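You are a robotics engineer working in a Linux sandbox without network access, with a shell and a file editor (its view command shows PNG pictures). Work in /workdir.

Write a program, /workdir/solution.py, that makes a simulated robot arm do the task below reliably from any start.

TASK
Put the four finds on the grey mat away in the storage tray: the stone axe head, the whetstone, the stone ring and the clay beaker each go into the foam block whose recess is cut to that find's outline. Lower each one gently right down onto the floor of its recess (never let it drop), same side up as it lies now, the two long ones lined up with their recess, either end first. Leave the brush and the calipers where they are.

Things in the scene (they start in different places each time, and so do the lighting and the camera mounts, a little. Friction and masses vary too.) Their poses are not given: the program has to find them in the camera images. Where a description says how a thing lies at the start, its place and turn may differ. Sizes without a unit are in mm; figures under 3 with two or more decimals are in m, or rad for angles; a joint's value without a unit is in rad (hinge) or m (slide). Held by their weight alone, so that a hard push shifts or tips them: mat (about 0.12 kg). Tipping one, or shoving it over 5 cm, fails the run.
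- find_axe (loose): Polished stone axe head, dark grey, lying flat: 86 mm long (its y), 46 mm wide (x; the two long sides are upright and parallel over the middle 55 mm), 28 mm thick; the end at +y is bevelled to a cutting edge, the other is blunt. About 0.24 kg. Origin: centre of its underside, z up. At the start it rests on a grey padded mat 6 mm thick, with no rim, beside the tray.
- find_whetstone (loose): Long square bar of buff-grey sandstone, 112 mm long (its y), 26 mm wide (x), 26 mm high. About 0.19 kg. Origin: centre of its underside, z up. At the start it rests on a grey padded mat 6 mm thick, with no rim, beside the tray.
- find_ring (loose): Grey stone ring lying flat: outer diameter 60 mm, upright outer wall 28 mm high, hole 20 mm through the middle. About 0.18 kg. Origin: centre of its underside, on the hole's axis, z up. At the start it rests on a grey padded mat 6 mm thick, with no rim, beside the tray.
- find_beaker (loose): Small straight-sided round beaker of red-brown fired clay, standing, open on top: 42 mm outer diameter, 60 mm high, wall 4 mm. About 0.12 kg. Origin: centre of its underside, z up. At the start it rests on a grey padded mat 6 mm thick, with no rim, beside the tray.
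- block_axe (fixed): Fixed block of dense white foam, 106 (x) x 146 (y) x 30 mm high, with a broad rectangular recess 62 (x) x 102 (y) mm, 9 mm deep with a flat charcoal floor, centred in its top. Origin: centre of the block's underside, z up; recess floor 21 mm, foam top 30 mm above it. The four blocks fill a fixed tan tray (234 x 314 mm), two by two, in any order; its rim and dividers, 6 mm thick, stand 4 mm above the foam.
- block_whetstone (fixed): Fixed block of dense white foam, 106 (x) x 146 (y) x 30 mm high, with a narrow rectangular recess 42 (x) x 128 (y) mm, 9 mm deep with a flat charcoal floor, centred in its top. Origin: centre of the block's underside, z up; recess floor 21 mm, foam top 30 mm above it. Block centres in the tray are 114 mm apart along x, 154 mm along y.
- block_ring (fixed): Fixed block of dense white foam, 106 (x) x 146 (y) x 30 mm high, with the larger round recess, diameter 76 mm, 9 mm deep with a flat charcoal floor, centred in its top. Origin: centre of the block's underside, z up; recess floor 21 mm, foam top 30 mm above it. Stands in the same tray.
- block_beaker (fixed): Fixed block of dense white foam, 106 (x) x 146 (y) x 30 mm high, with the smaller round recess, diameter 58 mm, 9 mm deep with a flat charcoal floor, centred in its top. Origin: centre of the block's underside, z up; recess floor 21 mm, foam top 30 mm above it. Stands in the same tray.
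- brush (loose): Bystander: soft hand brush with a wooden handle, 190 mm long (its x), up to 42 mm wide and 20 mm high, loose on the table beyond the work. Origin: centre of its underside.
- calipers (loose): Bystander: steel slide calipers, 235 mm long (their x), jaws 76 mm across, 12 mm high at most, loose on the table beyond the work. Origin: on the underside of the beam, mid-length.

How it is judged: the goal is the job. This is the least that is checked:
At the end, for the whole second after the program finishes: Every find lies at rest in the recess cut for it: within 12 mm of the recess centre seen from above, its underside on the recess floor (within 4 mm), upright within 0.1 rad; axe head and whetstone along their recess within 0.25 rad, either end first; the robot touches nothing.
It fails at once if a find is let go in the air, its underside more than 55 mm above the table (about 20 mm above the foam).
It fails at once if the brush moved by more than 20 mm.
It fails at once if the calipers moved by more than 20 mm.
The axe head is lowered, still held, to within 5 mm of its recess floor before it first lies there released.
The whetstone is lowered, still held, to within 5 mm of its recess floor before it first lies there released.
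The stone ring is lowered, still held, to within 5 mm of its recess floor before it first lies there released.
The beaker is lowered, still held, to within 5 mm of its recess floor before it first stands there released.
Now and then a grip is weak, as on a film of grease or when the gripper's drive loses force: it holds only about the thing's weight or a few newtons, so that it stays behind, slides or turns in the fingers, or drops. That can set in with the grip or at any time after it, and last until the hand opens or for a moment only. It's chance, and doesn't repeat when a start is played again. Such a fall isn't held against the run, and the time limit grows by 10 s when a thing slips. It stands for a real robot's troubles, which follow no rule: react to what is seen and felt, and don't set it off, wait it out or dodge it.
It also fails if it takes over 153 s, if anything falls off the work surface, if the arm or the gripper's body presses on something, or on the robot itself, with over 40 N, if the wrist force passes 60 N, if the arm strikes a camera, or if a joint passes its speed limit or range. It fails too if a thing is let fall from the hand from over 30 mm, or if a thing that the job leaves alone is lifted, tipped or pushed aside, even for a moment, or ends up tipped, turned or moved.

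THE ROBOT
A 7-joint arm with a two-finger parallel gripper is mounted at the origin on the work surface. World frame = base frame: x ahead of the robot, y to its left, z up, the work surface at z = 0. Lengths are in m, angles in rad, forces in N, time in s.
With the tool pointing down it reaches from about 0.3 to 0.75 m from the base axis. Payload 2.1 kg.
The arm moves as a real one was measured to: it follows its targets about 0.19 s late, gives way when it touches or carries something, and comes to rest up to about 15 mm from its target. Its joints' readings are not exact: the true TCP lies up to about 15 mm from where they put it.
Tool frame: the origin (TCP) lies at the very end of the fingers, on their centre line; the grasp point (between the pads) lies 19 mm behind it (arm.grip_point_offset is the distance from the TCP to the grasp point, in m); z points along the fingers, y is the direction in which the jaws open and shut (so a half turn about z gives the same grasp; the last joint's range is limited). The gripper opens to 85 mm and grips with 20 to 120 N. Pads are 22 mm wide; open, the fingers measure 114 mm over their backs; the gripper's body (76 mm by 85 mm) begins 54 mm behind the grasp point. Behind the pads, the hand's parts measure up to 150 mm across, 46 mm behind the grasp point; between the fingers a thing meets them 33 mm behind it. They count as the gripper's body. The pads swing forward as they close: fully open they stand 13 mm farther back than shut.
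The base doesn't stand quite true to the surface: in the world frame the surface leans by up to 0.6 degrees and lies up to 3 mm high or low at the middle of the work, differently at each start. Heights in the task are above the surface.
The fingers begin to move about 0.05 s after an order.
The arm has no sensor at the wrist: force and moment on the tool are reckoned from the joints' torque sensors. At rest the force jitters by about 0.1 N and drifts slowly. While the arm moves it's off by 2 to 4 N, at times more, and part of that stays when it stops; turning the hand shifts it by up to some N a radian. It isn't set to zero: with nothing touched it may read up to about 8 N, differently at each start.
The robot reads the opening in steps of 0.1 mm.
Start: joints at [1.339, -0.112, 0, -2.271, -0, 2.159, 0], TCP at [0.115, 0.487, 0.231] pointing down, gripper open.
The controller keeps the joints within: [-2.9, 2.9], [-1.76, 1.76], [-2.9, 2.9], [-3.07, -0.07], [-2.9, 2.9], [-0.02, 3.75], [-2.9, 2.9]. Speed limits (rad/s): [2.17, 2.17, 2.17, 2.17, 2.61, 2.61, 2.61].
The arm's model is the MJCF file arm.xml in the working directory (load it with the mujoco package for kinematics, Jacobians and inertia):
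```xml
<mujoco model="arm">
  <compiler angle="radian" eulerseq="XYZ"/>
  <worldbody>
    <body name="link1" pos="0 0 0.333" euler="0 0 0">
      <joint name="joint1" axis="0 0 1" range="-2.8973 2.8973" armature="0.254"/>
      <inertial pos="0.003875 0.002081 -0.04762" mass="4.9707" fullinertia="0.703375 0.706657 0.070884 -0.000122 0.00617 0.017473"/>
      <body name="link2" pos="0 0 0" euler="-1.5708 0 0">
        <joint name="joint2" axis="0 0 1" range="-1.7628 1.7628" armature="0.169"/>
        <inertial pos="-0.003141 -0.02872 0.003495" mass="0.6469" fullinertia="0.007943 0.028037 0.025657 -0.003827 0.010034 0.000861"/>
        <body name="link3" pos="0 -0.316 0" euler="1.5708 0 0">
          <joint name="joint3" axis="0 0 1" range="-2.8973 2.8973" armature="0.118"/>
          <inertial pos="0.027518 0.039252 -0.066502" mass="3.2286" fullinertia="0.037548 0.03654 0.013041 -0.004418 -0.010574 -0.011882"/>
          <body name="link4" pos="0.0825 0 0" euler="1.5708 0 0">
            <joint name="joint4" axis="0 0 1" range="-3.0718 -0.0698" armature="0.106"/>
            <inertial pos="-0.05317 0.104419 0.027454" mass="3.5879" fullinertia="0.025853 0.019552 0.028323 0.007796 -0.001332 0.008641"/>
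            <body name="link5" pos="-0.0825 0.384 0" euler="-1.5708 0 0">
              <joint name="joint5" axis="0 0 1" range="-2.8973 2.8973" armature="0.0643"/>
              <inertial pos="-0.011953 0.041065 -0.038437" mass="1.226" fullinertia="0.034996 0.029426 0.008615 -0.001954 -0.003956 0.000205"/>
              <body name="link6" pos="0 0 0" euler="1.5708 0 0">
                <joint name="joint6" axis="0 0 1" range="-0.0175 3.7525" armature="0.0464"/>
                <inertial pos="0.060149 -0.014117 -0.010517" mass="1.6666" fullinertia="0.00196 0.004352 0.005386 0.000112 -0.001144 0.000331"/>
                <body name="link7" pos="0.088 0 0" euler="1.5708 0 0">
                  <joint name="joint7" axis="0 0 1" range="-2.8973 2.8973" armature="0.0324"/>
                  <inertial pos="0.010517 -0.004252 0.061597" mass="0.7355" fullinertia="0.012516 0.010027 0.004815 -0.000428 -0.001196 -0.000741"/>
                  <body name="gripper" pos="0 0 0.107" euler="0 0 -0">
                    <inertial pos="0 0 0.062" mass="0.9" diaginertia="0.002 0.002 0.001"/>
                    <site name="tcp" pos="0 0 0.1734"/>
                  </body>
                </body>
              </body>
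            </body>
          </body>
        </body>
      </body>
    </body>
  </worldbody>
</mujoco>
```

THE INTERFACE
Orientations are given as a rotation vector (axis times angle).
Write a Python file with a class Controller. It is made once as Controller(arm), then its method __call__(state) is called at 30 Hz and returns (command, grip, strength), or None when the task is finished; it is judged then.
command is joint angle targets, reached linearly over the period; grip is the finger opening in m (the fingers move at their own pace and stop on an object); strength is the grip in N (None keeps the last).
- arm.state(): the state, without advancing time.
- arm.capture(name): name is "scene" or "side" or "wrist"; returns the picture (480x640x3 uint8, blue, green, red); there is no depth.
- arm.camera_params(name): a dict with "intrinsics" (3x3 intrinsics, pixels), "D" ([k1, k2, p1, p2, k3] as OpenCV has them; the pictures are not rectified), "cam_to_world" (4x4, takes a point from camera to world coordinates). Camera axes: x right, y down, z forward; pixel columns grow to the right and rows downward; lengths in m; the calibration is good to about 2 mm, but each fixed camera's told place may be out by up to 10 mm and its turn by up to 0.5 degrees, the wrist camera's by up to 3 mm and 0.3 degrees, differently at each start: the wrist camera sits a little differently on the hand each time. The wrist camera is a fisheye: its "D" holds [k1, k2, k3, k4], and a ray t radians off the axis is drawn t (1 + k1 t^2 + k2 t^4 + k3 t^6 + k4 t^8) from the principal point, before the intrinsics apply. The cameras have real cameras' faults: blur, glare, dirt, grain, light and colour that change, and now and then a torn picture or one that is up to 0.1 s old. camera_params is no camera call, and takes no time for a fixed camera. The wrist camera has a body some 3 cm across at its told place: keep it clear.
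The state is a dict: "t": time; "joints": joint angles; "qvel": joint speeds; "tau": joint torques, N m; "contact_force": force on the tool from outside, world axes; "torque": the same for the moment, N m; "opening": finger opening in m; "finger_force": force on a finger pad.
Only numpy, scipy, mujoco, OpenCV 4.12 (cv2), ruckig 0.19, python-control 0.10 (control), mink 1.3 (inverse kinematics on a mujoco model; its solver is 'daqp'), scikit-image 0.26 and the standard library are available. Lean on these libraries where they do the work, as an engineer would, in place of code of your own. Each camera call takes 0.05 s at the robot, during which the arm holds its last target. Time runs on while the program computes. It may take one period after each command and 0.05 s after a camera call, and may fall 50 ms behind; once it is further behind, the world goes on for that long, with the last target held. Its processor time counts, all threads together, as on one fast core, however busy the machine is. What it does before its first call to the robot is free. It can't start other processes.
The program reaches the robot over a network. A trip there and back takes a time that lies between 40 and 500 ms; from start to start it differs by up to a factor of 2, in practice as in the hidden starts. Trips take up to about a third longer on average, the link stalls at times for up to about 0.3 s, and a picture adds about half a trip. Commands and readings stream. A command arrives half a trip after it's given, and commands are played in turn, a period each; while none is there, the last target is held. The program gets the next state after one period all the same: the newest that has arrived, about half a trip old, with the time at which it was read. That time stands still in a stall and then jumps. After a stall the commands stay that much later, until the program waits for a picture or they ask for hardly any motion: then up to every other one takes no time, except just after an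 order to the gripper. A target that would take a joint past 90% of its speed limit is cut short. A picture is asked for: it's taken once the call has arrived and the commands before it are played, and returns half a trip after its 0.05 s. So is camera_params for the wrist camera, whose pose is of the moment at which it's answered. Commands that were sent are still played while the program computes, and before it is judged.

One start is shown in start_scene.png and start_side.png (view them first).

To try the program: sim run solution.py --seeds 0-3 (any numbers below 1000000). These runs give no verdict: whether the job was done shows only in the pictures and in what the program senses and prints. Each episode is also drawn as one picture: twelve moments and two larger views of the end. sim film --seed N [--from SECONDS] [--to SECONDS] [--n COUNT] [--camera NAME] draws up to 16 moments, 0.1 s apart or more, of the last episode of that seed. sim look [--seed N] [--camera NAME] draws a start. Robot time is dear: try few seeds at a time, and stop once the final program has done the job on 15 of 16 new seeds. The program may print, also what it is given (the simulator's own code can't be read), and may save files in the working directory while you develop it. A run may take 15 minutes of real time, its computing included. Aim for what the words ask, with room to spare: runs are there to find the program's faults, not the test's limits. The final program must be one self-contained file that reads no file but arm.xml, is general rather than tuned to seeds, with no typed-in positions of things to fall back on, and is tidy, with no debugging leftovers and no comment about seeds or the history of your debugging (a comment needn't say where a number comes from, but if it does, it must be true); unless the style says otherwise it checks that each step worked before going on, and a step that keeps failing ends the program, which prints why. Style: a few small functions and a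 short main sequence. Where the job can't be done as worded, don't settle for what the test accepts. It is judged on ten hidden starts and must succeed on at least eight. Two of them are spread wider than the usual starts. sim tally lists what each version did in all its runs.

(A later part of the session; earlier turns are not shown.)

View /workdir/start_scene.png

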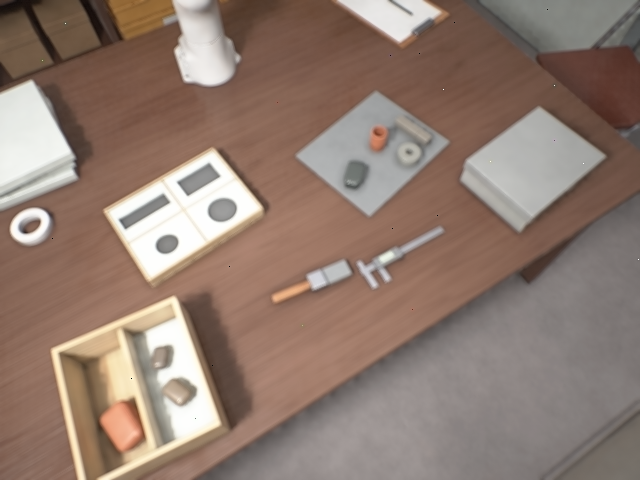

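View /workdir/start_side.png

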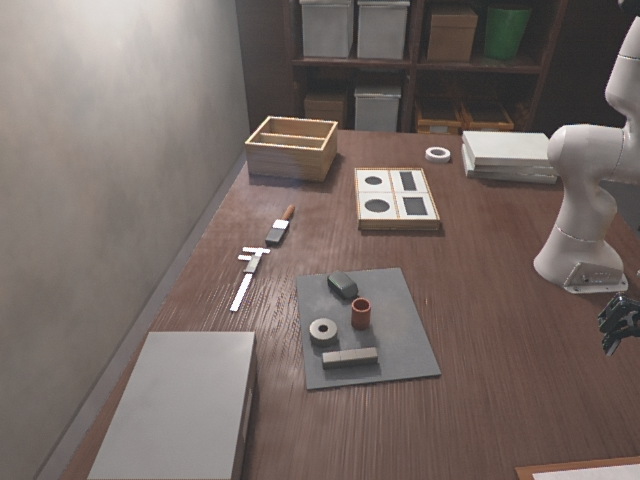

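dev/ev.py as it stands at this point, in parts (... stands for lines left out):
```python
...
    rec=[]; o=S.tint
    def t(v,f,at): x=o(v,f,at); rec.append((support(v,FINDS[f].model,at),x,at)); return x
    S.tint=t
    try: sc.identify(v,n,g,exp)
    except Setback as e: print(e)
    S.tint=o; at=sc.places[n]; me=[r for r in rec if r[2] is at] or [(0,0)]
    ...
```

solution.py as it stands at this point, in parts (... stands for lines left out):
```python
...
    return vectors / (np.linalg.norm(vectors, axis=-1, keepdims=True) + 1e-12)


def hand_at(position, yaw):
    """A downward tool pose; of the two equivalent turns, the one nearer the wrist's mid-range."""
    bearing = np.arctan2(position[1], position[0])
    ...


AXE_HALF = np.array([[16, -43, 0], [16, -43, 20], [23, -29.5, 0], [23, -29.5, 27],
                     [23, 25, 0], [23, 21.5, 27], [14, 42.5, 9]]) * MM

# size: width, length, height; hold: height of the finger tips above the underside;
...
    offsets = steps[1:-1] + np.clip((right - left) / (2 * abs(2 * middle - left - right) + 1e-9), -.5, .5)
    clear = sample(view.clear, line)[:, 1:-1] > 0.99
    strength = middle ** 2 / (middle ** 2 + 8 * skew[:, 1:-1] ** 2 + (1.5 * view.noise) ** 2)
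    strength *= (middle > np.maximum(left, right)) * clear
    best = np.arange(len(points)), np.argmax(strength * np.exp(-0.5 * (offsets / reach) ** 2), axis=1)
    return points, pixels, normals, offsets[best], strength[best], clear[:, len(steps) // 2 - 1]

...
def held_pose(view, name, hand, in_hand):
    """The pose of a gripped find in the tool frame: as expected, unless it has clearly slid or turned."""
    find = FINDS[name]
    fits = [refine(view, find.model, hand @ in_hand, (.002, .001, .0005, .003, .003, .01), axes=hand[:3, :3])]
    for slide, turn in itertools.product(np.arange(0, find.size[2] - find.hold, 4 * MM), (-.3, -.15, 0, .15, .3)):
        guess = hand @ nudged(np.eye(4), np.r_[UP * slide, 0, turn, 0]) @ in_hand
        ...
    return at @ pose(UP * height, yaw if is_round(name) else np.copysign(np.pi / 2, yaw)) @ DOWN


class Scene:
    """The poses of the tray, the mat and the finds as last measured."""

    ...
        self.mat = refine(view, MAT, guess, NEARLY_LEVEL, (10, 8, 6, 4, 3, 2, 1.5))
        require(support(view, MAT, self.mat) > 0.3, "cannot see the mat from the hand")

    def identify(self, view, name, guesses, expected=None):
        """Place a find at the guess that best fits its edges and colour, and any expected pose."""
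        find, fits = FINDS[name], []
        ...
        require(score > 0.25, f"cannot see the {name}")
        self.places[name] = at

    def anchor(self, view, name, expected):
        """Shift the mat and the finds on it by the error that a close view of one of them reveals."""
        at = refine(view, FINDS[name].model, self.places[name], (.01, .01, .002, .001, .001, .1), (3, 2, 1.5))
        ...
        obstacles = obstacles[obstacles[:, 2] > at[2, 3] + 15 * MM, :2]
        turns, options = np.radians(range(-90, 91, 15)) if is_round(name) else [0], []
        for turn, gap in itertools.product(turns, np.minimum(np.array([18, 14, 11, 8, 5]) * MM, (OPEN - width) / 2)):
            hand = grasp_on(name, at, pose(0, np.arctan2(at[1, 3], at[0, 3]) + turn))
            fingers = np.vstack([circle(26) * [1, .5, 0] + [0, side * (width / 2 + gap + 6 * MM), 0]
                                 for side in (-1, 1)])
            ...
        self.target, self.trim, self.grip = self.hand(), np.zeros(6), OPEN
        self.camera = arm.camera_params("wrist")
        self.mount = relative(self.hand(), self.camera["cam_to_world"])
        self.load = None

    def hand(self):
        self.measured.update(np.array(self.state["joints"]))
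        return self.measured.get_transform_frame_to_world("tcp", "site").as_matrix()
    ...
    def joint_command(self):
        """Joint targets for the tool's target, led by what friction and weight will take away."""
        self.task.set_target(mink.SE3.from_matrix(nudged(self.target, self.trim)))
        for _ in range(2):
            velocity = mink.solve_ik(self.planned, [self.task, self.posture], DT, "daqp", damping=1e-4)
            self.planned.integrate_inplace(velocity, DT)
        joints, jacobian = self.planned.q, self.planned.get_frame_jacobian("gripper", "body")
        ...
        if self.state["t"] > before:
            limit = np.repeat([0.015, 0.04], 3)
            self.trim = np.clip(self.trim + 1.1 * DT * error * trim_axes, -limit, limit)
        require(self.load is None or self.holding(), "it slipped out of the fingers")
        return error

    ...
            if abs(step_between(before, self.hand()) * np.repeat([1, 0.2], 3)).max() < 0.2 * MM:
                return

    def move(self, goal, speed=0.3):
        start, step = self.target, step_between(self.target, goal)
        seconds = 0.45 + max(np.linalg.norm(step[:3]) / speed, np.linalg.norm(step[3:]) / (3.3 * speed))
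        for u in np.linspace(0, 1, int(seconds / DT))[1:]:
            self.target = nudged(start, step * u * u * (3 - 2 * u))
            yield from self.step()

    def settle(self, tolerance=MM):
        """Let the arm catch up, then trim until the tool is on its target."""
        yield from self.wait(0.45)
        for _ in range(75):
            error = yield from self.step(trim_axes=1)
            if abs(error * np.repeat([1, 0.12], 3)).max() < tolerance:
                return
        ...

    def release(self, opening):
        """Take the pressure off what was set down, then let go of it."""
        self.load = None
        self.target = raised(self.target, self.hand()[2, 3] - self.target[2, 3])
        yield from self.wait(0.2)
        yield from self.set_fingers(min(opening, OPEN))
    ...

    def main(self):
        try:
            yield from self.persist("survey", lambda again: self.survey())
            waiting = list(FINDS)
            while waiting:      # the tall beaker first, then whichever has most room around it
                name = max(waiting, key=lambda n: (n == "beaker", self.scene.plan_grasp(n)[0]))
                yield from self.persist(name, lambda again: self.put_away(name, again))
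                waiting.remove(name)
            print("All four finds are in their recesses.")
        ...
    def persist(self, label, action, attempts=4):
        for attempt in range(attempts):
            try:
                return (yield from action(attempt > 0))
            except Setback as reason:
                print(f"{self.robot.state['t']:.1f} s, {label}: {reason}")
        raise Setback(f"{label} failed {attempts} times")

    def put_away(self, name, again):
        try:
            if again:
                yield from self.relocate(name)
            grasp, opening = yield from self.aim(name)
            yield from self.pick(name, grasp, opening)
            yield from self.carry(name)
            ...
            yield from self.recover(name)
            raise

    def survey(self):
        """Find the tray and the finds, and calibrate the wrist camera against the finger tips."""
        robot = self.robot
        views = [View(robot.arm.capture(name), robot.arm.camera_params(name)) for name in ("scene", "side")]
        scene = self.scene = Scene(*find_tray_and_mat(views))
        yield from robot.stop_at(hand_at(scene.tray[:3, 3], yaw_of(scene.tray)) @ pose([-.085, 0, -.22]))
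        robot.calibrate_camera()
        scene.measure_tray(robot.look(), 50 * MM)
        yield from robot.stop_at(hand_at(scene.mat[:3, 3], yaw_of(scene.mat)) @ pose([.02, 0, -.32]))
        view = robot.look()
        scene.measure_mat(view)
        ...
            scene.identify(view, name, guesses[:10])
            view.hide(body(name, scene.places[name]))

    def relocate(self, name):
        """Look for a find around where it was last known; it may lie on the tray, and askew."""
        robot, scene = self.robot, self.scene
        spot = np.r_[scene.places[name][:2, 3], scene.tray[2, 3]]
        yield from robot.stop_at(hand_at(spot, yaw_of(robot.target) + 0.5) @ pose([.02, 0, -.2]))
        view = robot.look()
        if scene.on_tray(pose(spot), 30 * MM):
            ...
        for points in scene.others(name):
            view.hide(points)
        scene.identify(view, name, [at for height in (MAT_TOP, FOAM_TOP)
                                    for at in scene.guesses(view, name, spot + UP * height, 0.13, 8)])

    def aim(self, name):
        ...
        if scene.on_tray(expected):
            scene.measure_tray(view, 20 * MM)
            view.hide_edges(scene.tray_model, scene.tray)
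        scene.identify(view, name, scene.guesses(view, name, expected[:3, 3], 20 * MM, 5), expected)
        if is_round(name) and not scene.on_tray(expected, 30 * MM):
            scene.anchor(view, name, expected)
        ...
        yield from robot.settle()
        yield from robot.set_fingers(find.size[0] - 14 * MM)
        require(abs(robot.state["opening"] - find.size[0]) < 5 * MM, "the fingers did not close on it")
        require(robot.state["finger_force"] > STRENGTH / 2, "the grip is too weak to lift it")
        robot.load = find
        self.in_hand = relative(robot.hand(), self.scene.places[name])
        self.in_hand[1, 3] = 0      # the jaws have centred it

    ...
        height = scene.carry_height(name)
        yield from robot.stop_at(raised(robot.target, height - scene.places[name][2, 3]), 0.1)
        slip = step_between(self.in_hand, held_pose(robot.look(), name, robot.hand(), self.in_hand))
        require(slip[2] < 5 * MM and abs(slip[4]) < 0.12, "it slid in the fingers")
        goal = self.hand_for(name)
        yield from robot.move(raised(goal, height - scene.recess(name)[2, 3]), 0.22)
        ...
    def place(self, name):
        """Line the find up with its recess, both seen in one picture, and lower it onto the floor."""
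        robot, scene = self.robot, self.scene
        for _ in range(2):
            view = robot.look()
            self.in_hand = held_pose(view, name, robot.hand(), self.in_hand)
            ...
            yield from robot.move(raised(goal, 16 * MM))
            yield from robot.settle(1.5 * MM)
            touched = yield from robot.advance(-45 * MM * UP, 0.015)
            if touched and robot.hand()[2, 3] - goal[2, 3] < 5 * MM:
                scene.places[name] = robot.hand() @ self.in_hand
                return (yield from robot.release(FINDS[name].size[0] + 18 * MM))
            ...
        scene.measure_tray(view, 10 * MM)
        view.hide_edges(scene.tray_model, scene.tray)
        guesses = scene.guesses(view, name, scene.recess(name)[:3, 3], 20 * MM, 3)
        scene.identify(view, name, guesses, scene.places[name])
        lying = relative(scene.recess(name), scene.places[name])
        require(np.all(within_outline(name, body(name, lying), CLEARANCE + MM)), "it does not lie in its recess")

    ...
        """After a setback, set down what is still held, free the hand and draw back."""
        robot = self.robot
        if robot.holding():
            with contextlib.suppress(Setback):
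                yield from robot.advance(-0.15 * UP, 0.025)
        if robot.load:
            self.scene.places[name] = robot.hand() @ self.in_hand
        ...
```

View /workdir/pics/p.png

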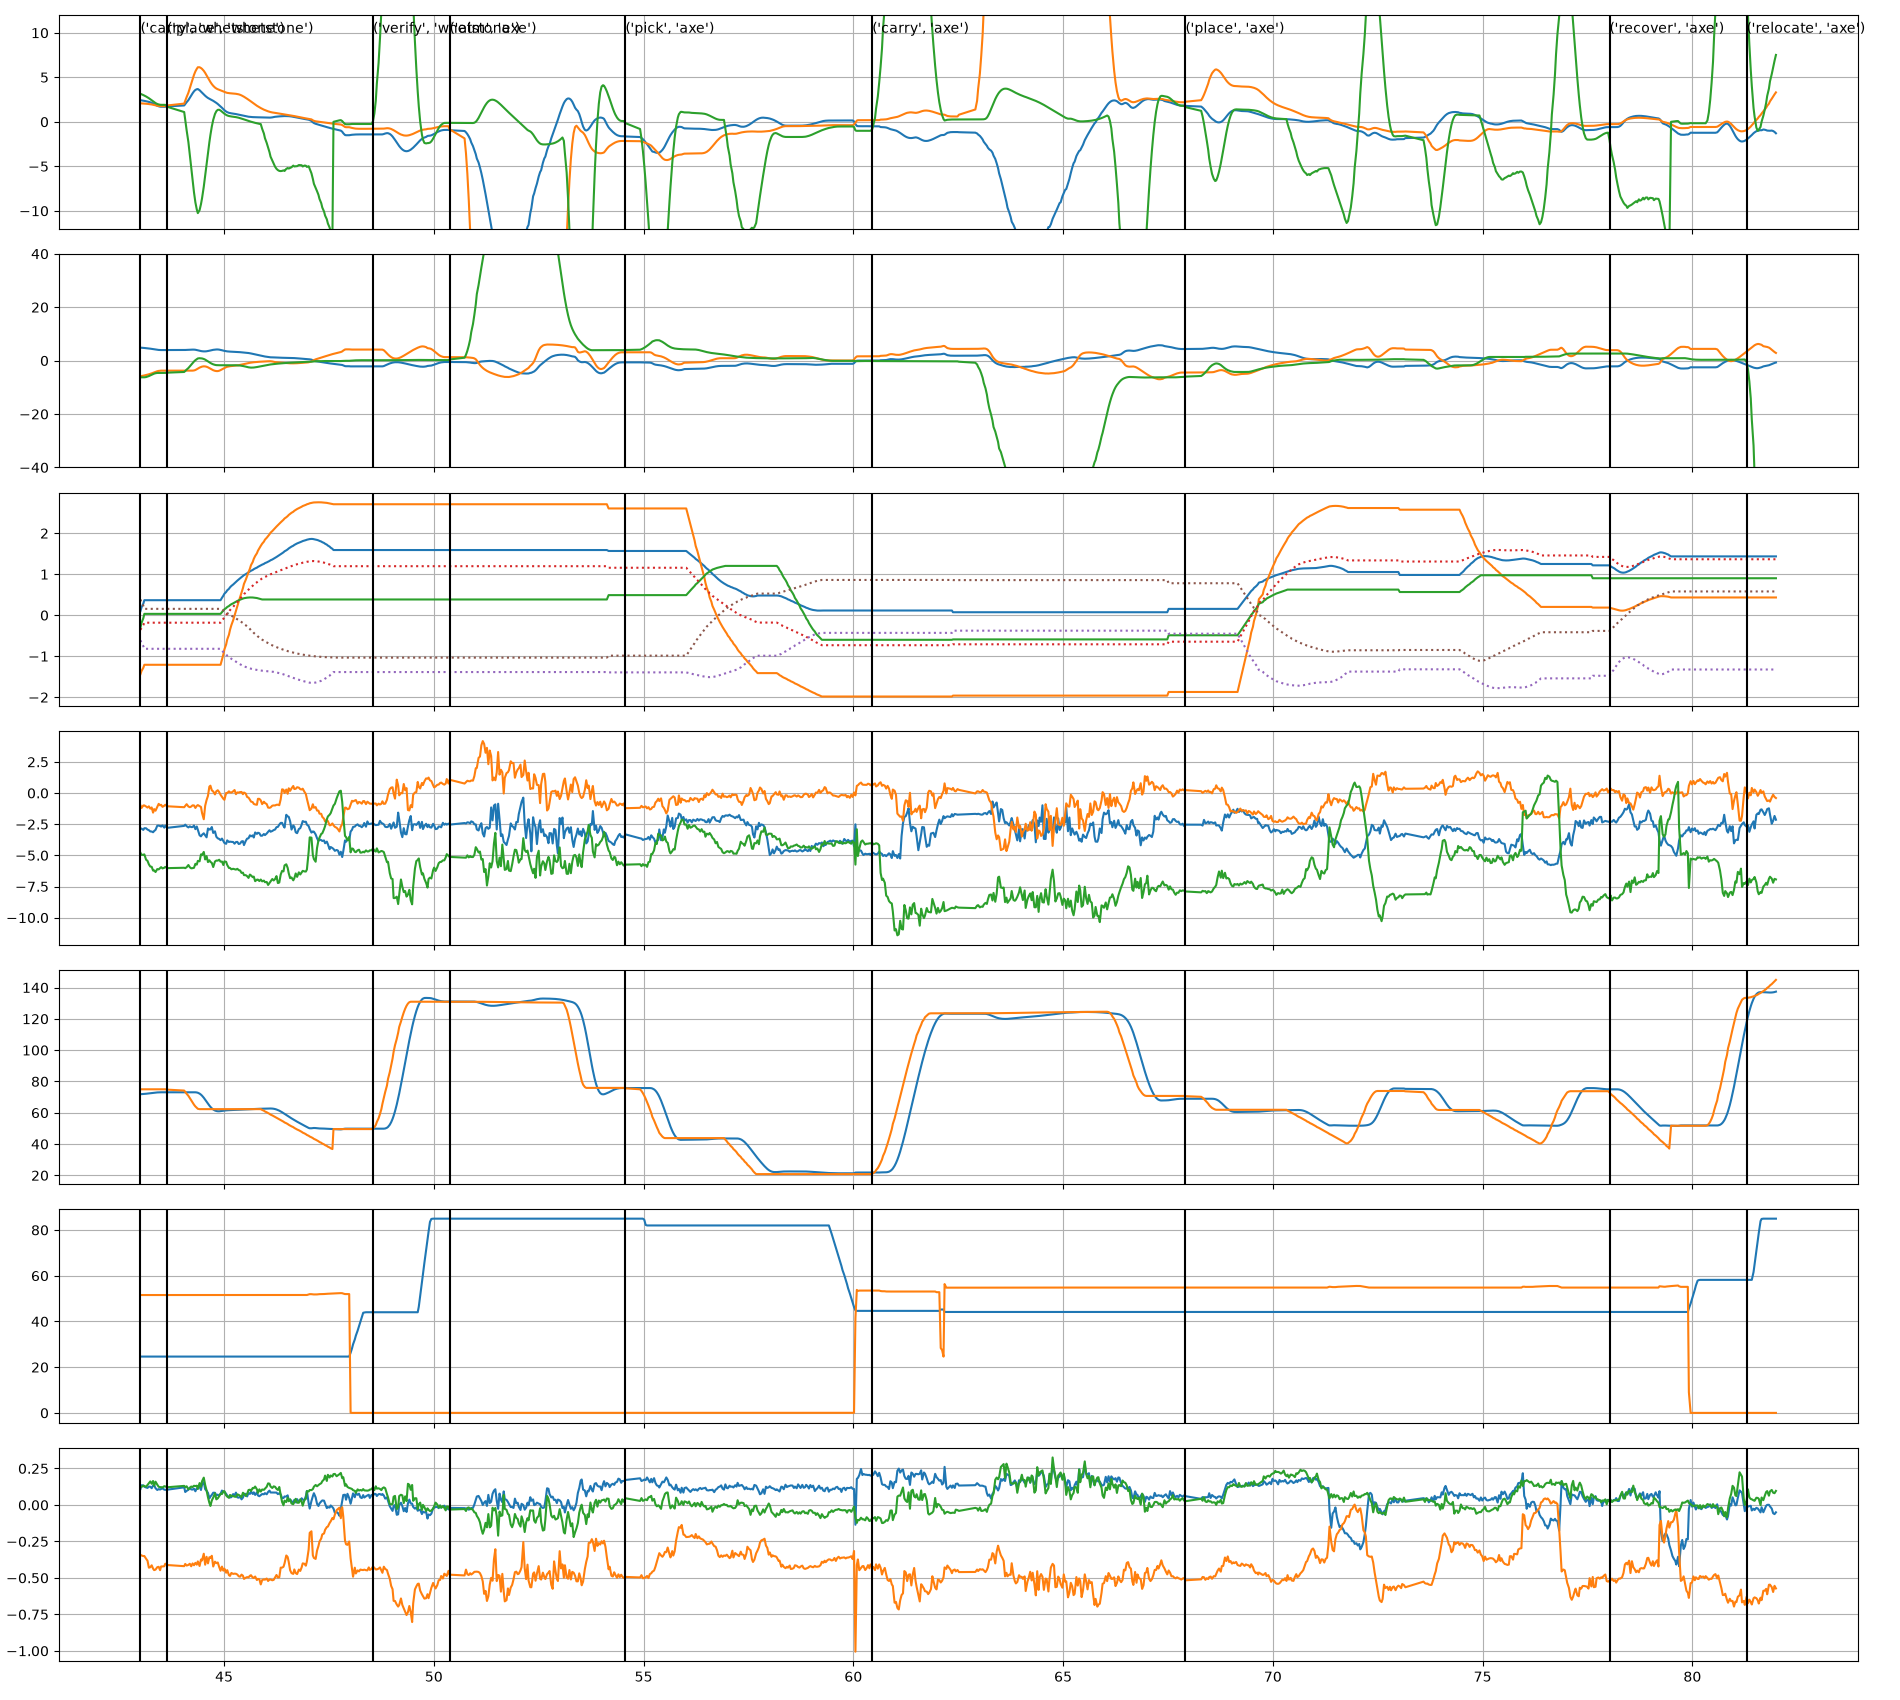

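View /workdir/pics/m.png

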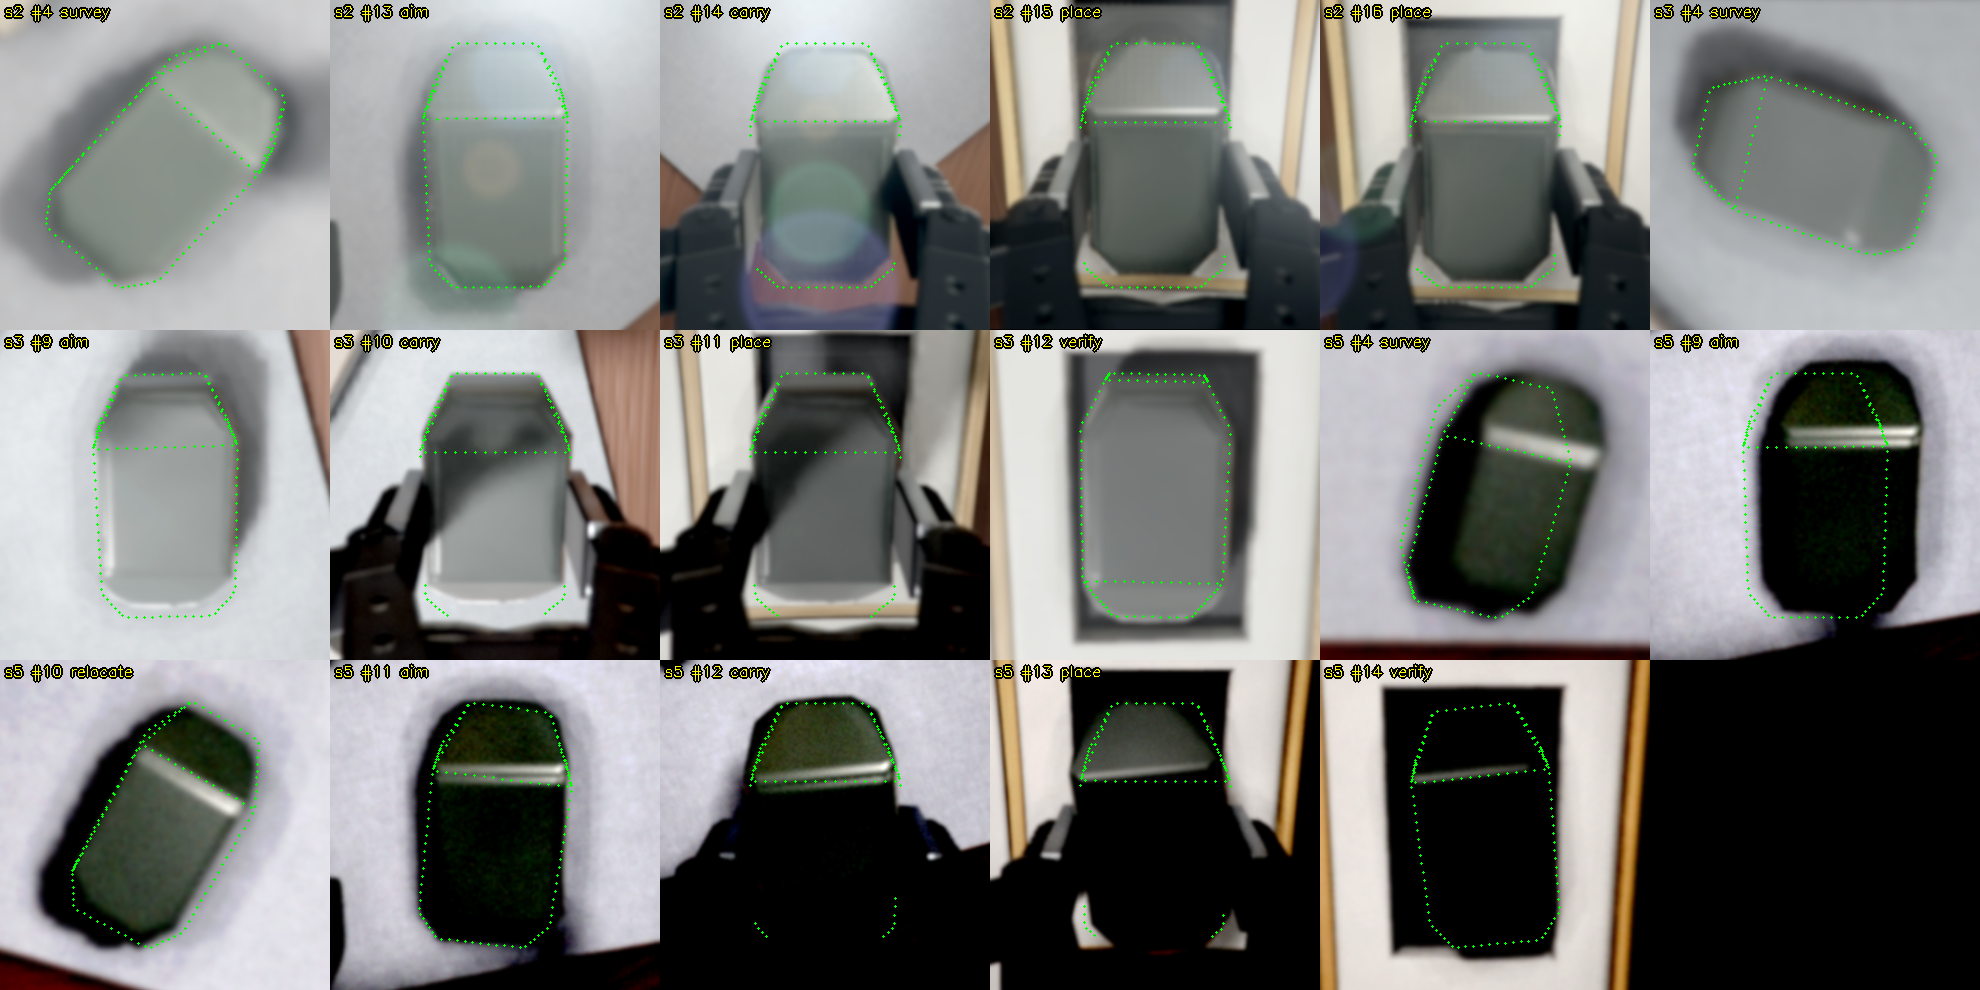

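```bash
cd /workdir; python - <<'E'
s=open('solution.py').read()
def rep(a,b):
    global s
    assert a in s,a; s=s.replace(a,b)
def cut(a,b,new):
    global s
    i=s.index(a); j=s.index(b,i) if b else len(s); s=s[:i]+new+s[j:]
rep("[14, 42.5, 9]]","[19.5, 36, 9], [11, 42.5, 9]]")
rep("    strength *= (middle > np.maximum(left, right)) * clear\n","    strength *= (middle > np.maximum(left, right)) * clear * (0.6 + 0.4 * np.tanh(middle / 0.04))\n")
rep("(.002, .001, .0005, .003, .003, .01), axes","(.002, .001, .001, .003, .003, .03), axes")
cut('    def move(self','    def settle','''    def move(self, goal, speed=0.3):
        """Go to a pose in a straight line, turning the way that keeps the wrist within its range."""
        start = self.target
        turn = np.r_[np.zeros(5), unwound_yaw(goal) - unwound_yaw(start)]
        step = step_between(nudged(start, turn), goal)
        seconds = 0.45 + max(np.linalg.norm(step[:3]), np.linalg.norm((step + turn)[3:]) / 3.6) / speed
        for u in np.linspace(0, 1, int(seconds / DT))[1:]:
            share = u * u * (3 - 2 * u)
            self.target = nudged(nudged(start, turn * share), step * share)
            yield from self.step()

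''')
cut('def hand_at','\n\n# ----','''def bearing_of(matrix):
    return np.arctan2(matrix[1, 3], matrix[0, 3])


def unwound_yaw(matrix, period=2 * np.pi):
    """A pose's yaw, give or take whole periods, as near as can be to its bearing from the base."""
    return np.unwrap([bearing_of(matrix), yaw_of(matrix)], period=period)[1]


def hand_over(frame, back, height):
    """A downward tool pose above a frame, lined up with it and drawn back towards the base."""
    return pose(frame[:3, 3], unwound_yaw(frame, np.pi)) @ pose([-back, 0, height]) @ DOWN
''')
rep("np.arctan2(at[1, 3], at[0, 3]) + turn","bearing_of(at) + turn")
rep("hand_at(scene.tray[:3, 3], yaw_of(scene.tray)) @ pose([-.085, 0, -.22])","hand_over(scene.tray, 0.085, 0.22)")
rep("hand_at(scene.mat[:3, 3], yaw_of(scene.mat)) @ pose([.02, 0, -.32])","hand_over(scene.mat, -0.02, 0.32 + 0.03 * attempt)")
rep("hand_at(spot, yaw_of(robot.target) + 0.5) @ pose([.02, 0, -.2])","hand_over(pose(spot, yaw_of(robot.target) + 0.5), -0.02, 0.2)")
rep('lambda again: self.survey())','self.survey)'); rep("def survey(self):","def survey(self, attempt):")
rep("lambda again: self.put_away(name, again)","lambda attempt: self.put_away(name, attempt)")
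rep("action(attempt > 0)","action(attempt)"); rep("def put_away(self, name, again)","def put_away(self, name, attempt)")
rep("            if again:\n                yield from self.relocate(name)","            if attempt:\n                yield from self.relocate(name, 0.06 * attempt)")
rep("def relocate(self, name):","def relocate(self, name, span):"); rep("spot + UP * height, 0.13, 8)])","spot + UP * height, span, 8)])")
cut('    def identify','    def anchor','''    def identify(self, view, name, guesses, expected=None, least=0.42):
        """Place a find at the guess that best fits its edges and colour, and any expected pose."""
        model, fits = FINDS[name].model, []
        for at in guesses + ([] if expected is None else [expected, expected @ pose(0, np.pi)]):
            for reaches in (5, 4, 3), (3, 2, 1.5, 1.5):
                at = refine(view, model, self.resting(name, at, view.camera[:3, 3]), ON_GROUND, reaches)
            fits.append((support(view, model, at) + 0.4 * tint(view, name, at), at))
        score, at = max(fits, key=lambda fit: fit[0] - surprise(name, fit[1], expected), default=(-1, None))
        require(score > least, f"cannot see the {name}")
        self.places[name] = at

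''')
rep('class Scene:','''def surprise(name, at, expected):
    """The score that a fit forfeits for straying from an expected pose."""
    if expected is None:
        return 0
    error = relative(expected, at)
    return min(0.1, 6 * np.linalg.norm(error[:2, 3]) + (0 if is_round(name) else 0.7 * abs(error[1, 0])))


class Scene:''')
rep("20 * MM, 5), expected)","20 * MM, 8), expected, 0.3)")
rep("        scene.identify(view, name, guesses, scene.places[name])\n","""        least = -0.4 if name == "axe" else 0.4      # in dim light the axe shows on the foam, but not on charcoal
        scene.identify(view, name, guesses, scene.places[name], least)
""")
rep("        self.load = None\n\n    def hand(","        self.load, self.faltered = None, False\n\n    def hand(")
rep('        require(self.load is None or self.holding()','        self.faltered |= self.state["finger_force"] < 0.7 * STRENGTH\n        require(self.load is None or self.holding()')
rep("        robot.load = find\n","        robot.load, robot.faltered = find, False\n"); rep('> STRENGTH / 2,','> 0.7 * STRENGTH,')
rep('require(slip[2] < 5 * MM and abs(slip[4]) < 0.12, "it slid in the fingers")','require(not robot.faltered and slip[2] < 5 * MM and abs(slip[4]) < 0.12, "the grip gave way")')
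rep("        for _ in range(2):\n            view = robot.look()","        for leeway in 5.5 * MM, 18 * MM:    # stopping high again after a fresh look means it hangs lower\n            view = robot.look()")
rep("goal[2, 3] < 5 * MM","goal[2, 3] < leeway")
rep('''            with contextlib.suppress(Setback):
                yield from robot.advance(-0.15 * UP, 0.025)''','''            with contextlib.suppress(Setback):
                yield from robot.advance(-0.15 * UP, 0.03)''')
open('solution.py','w').write(s)
s=open('dev/ev.py').read()
rep("sc.identify(v,n,g,exp)","sc.identify(v,n,g,exp,-1)"); rep(",.02,5)",",.02,8)")
open('dev/ev.py','w').write(s)
E
OMP_NUM_THREADS=1 python dev/ev.py a data/old/*.pk | grep -E "axe|survey whet|aim whet"
```

View /workdir/pics/m.png

```text
  4 survey whetstone [ 445.2 -370.8   14.9] 0.53 t0.9 tot 0.89 near 0.66 far 0.26
  4 survey axe [ 513.1 -307.1   15.1] 0.49 t0.5 tot 0.68 near 0.50 far 0.27
  11 aim axe [ 509.  -301.1   11.8] 0.43 t0.4 tot 0.60 near 0.50 far 0.17
  12 place axe [-1.2 -0.5  0.1 -0.1 -0.3  9.1] 0.42 tray 0.71 [471.28  98.16  35.4 ]
  4 survey whetstone [627.  128.2  14.8] 0.65 t0.8 tot 0.96 near 0.78 far 0.39
  4 survey axe [502.6 143.8  13.1] 0.45 t0.6 tot 0.69 near 0.59 far 0.11
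  16 aim whetstone [620.8 126.8  15.7] 0.44 t0.7 tot 0.71 near 0.54 far -0.04
  20 aim axe [498.7 149.9  14.1] 0.33 t0.5 tot 0.54 near 0.54 far 0.00
  21 carry axe [  0.1   0.2  -1.8   0.    0.3 -11.7] 0.51
  22 relocate axe [501.8 149.3  14.1] 0.42 t0.5 tot 0.61 near 0.54 far 0.09
  23 aim axe [498.7 154.6  14.1] 0.42 t0.4 tot 0.60 near 0.55 far 0.32
  24 carry axe [-1.  -0.2  0.2 -0.1 -0.  -6.2] 0.22
  25 relocate axe [502.6 153.2  14.1] 0.42 t0.5 tot 0.62 near 0.53 far 0.11
  26 aim axe [503.  153.2  14.1] 0.30 t0.5 tot 0.49 near 0.46 far 0.24
  27 relocate axe [502.1 154.2  14.1] 0.44 t0.5 tot 0.63 near 0.58 far 0.40
  28 aim axe [502.7 154.5  14.1] 0.31 t0.5 tot 0.51 near 0.49 far 0.00
  4 survey whetstone [440.2 268.3  12.4] 0.62 t0.7 tot 0.90 near 0.80 far 0.73
  4 survey axe [581.9 273.7  14.4] 0.45 t0.6 tot 0.67 near 0.64 far 0.38
  4 survey whetstone [ 494.6 -225.7   15.7] 0.52 t0.9 tot 0.88 near 0.74 far 0.53
  4 survey axe [ 618.3 -259.4   17.2] 0.39 t0.7 tot 0.68 near 0.33 far 0.33
  18 aim whetstone [ 489.9 -218.8   13. ] 0.51 t0.6 tot 0.76 near 0.61 far 0.04
  23 aim whetstone [513.5 300.8  39.4] 0.46 t0.4 tot 0.63 near 0.61 far 0.00 tray 0.54 [511.53 304.96  39.41]
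  28 aim whetstone [518.5 302.5  39.6] 0.27 t0.4 tot 0.43 near 0.42 far 0.09 tray 0.54 [511.23 304.95  39.6 ]
  31 aim whetstone [515.9 303.6  39.3] 0.52 t0.5 tot 0.73 near 0.57 far 0.50 tray 0.52 [513.1  304.57  39.29]
  4 survey whetstone [ 431.4 -327.    10.5] 0.59 t0.9 tot 0.96 near 0.00 far 0.53
  4 survey axe [ 525.1 -353.7   11.8] 0.53 t0.7 tot 0.80 near 0.73 far 0.40
  9 aim whetstone [ 426.1 -319.5    9. ] 0.43 t0.7 tot 0.70 near 0.60 far 0.07
  13 aim axe [ 519.2 -347.3   10.4] 0.39 t0.5 tot 0.60 near 0.39 far 0.00
  14 carry axe [ -2.7   0.4   1.8   0.1  -0.4 -11.3] 0.30
  15 place axe [ 0.2 -0.   0.3  0.3  0.3 18.4] 0.29 tray 0.73 [461.95 270.17  34.63]
  16 place axe [-2.4  0.1  0.3  0.2  0.3  2.6] 0.33 tray 0.73 [462.23 270.22  34.42]
  4 survey whetstone [598.9 105.2  11.4] 0.51 t0.8 tot 0.82 near 0.75 far 0.52
  4 survey axe [514.1 145.7  10.1] 0.42 t0.4 tot 0.59 near 0.36 far 0.22
  9 aim axe [505.6 153.7   8. ] 0.49 t0.2 tot 0.58 near 0.45 far 0.21
  10 carry axe [ 0.5  0.   0.1 -0.  -0.1  3. ] 0.22
  11 place axe [  -1.7   -0.     3.5   -0.  -138.2    1.5] 0.33 tray 0.66 [ 459.02 -266.49   28.01]
  12 verify axe [ 462.1 -267.3   25.8] 0.37 t0.3 tot 0.48 near 0.45 far 0.26 tray 0.65 [ 460.38 -268.02   25.82]
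  13 aim whetstone [591.9 108.1   9.3] 0.39 t0.7 tot 0.67 near 0.65 far 0.16
  4 survey whetstone [440.8 268.2  12.7] 0.61 t0.7 tot 0.90 near 0.80 far 0.75
  4 survey axe [581.8 274.1  14.7] 0.46 t0.5 tot 0.68 near 0.61 far 0.34
  9 aim axe [576.  277.3  12.4] 0.36 t0.8 tot 0.68 near 0.65 far 0.40
  10 relocate axe [580.6 263.3  12.4] 0.43 t0.5 tot 0.63 near 0.62 far 0.26
  11 aim axe [569.9 275.3  12.3] 0.37 t0.8 tot 0.68 near 0.56 far 0.40
  12 carry axe [ -1.4   0.6  -0.1   0.    0.  -14.5] 0.27
  13 place axe [ -3.2  -0.4   0.2  -0.1   0.4 -64.7] 0.29 tray 0.70 [617.55 -92.36  32.66]
  14 verify axe [617.4 -90.7  42.6] 0.20 t0.3 tot 0.34 near 0.29 far 0.12 tray 0.55 [618.52 -93.58  33.63]
  19 aim whetstone [434.4 272.2  11.1] 0.65 t0.5 tot 0.84 near 0.69 far 0.14
```

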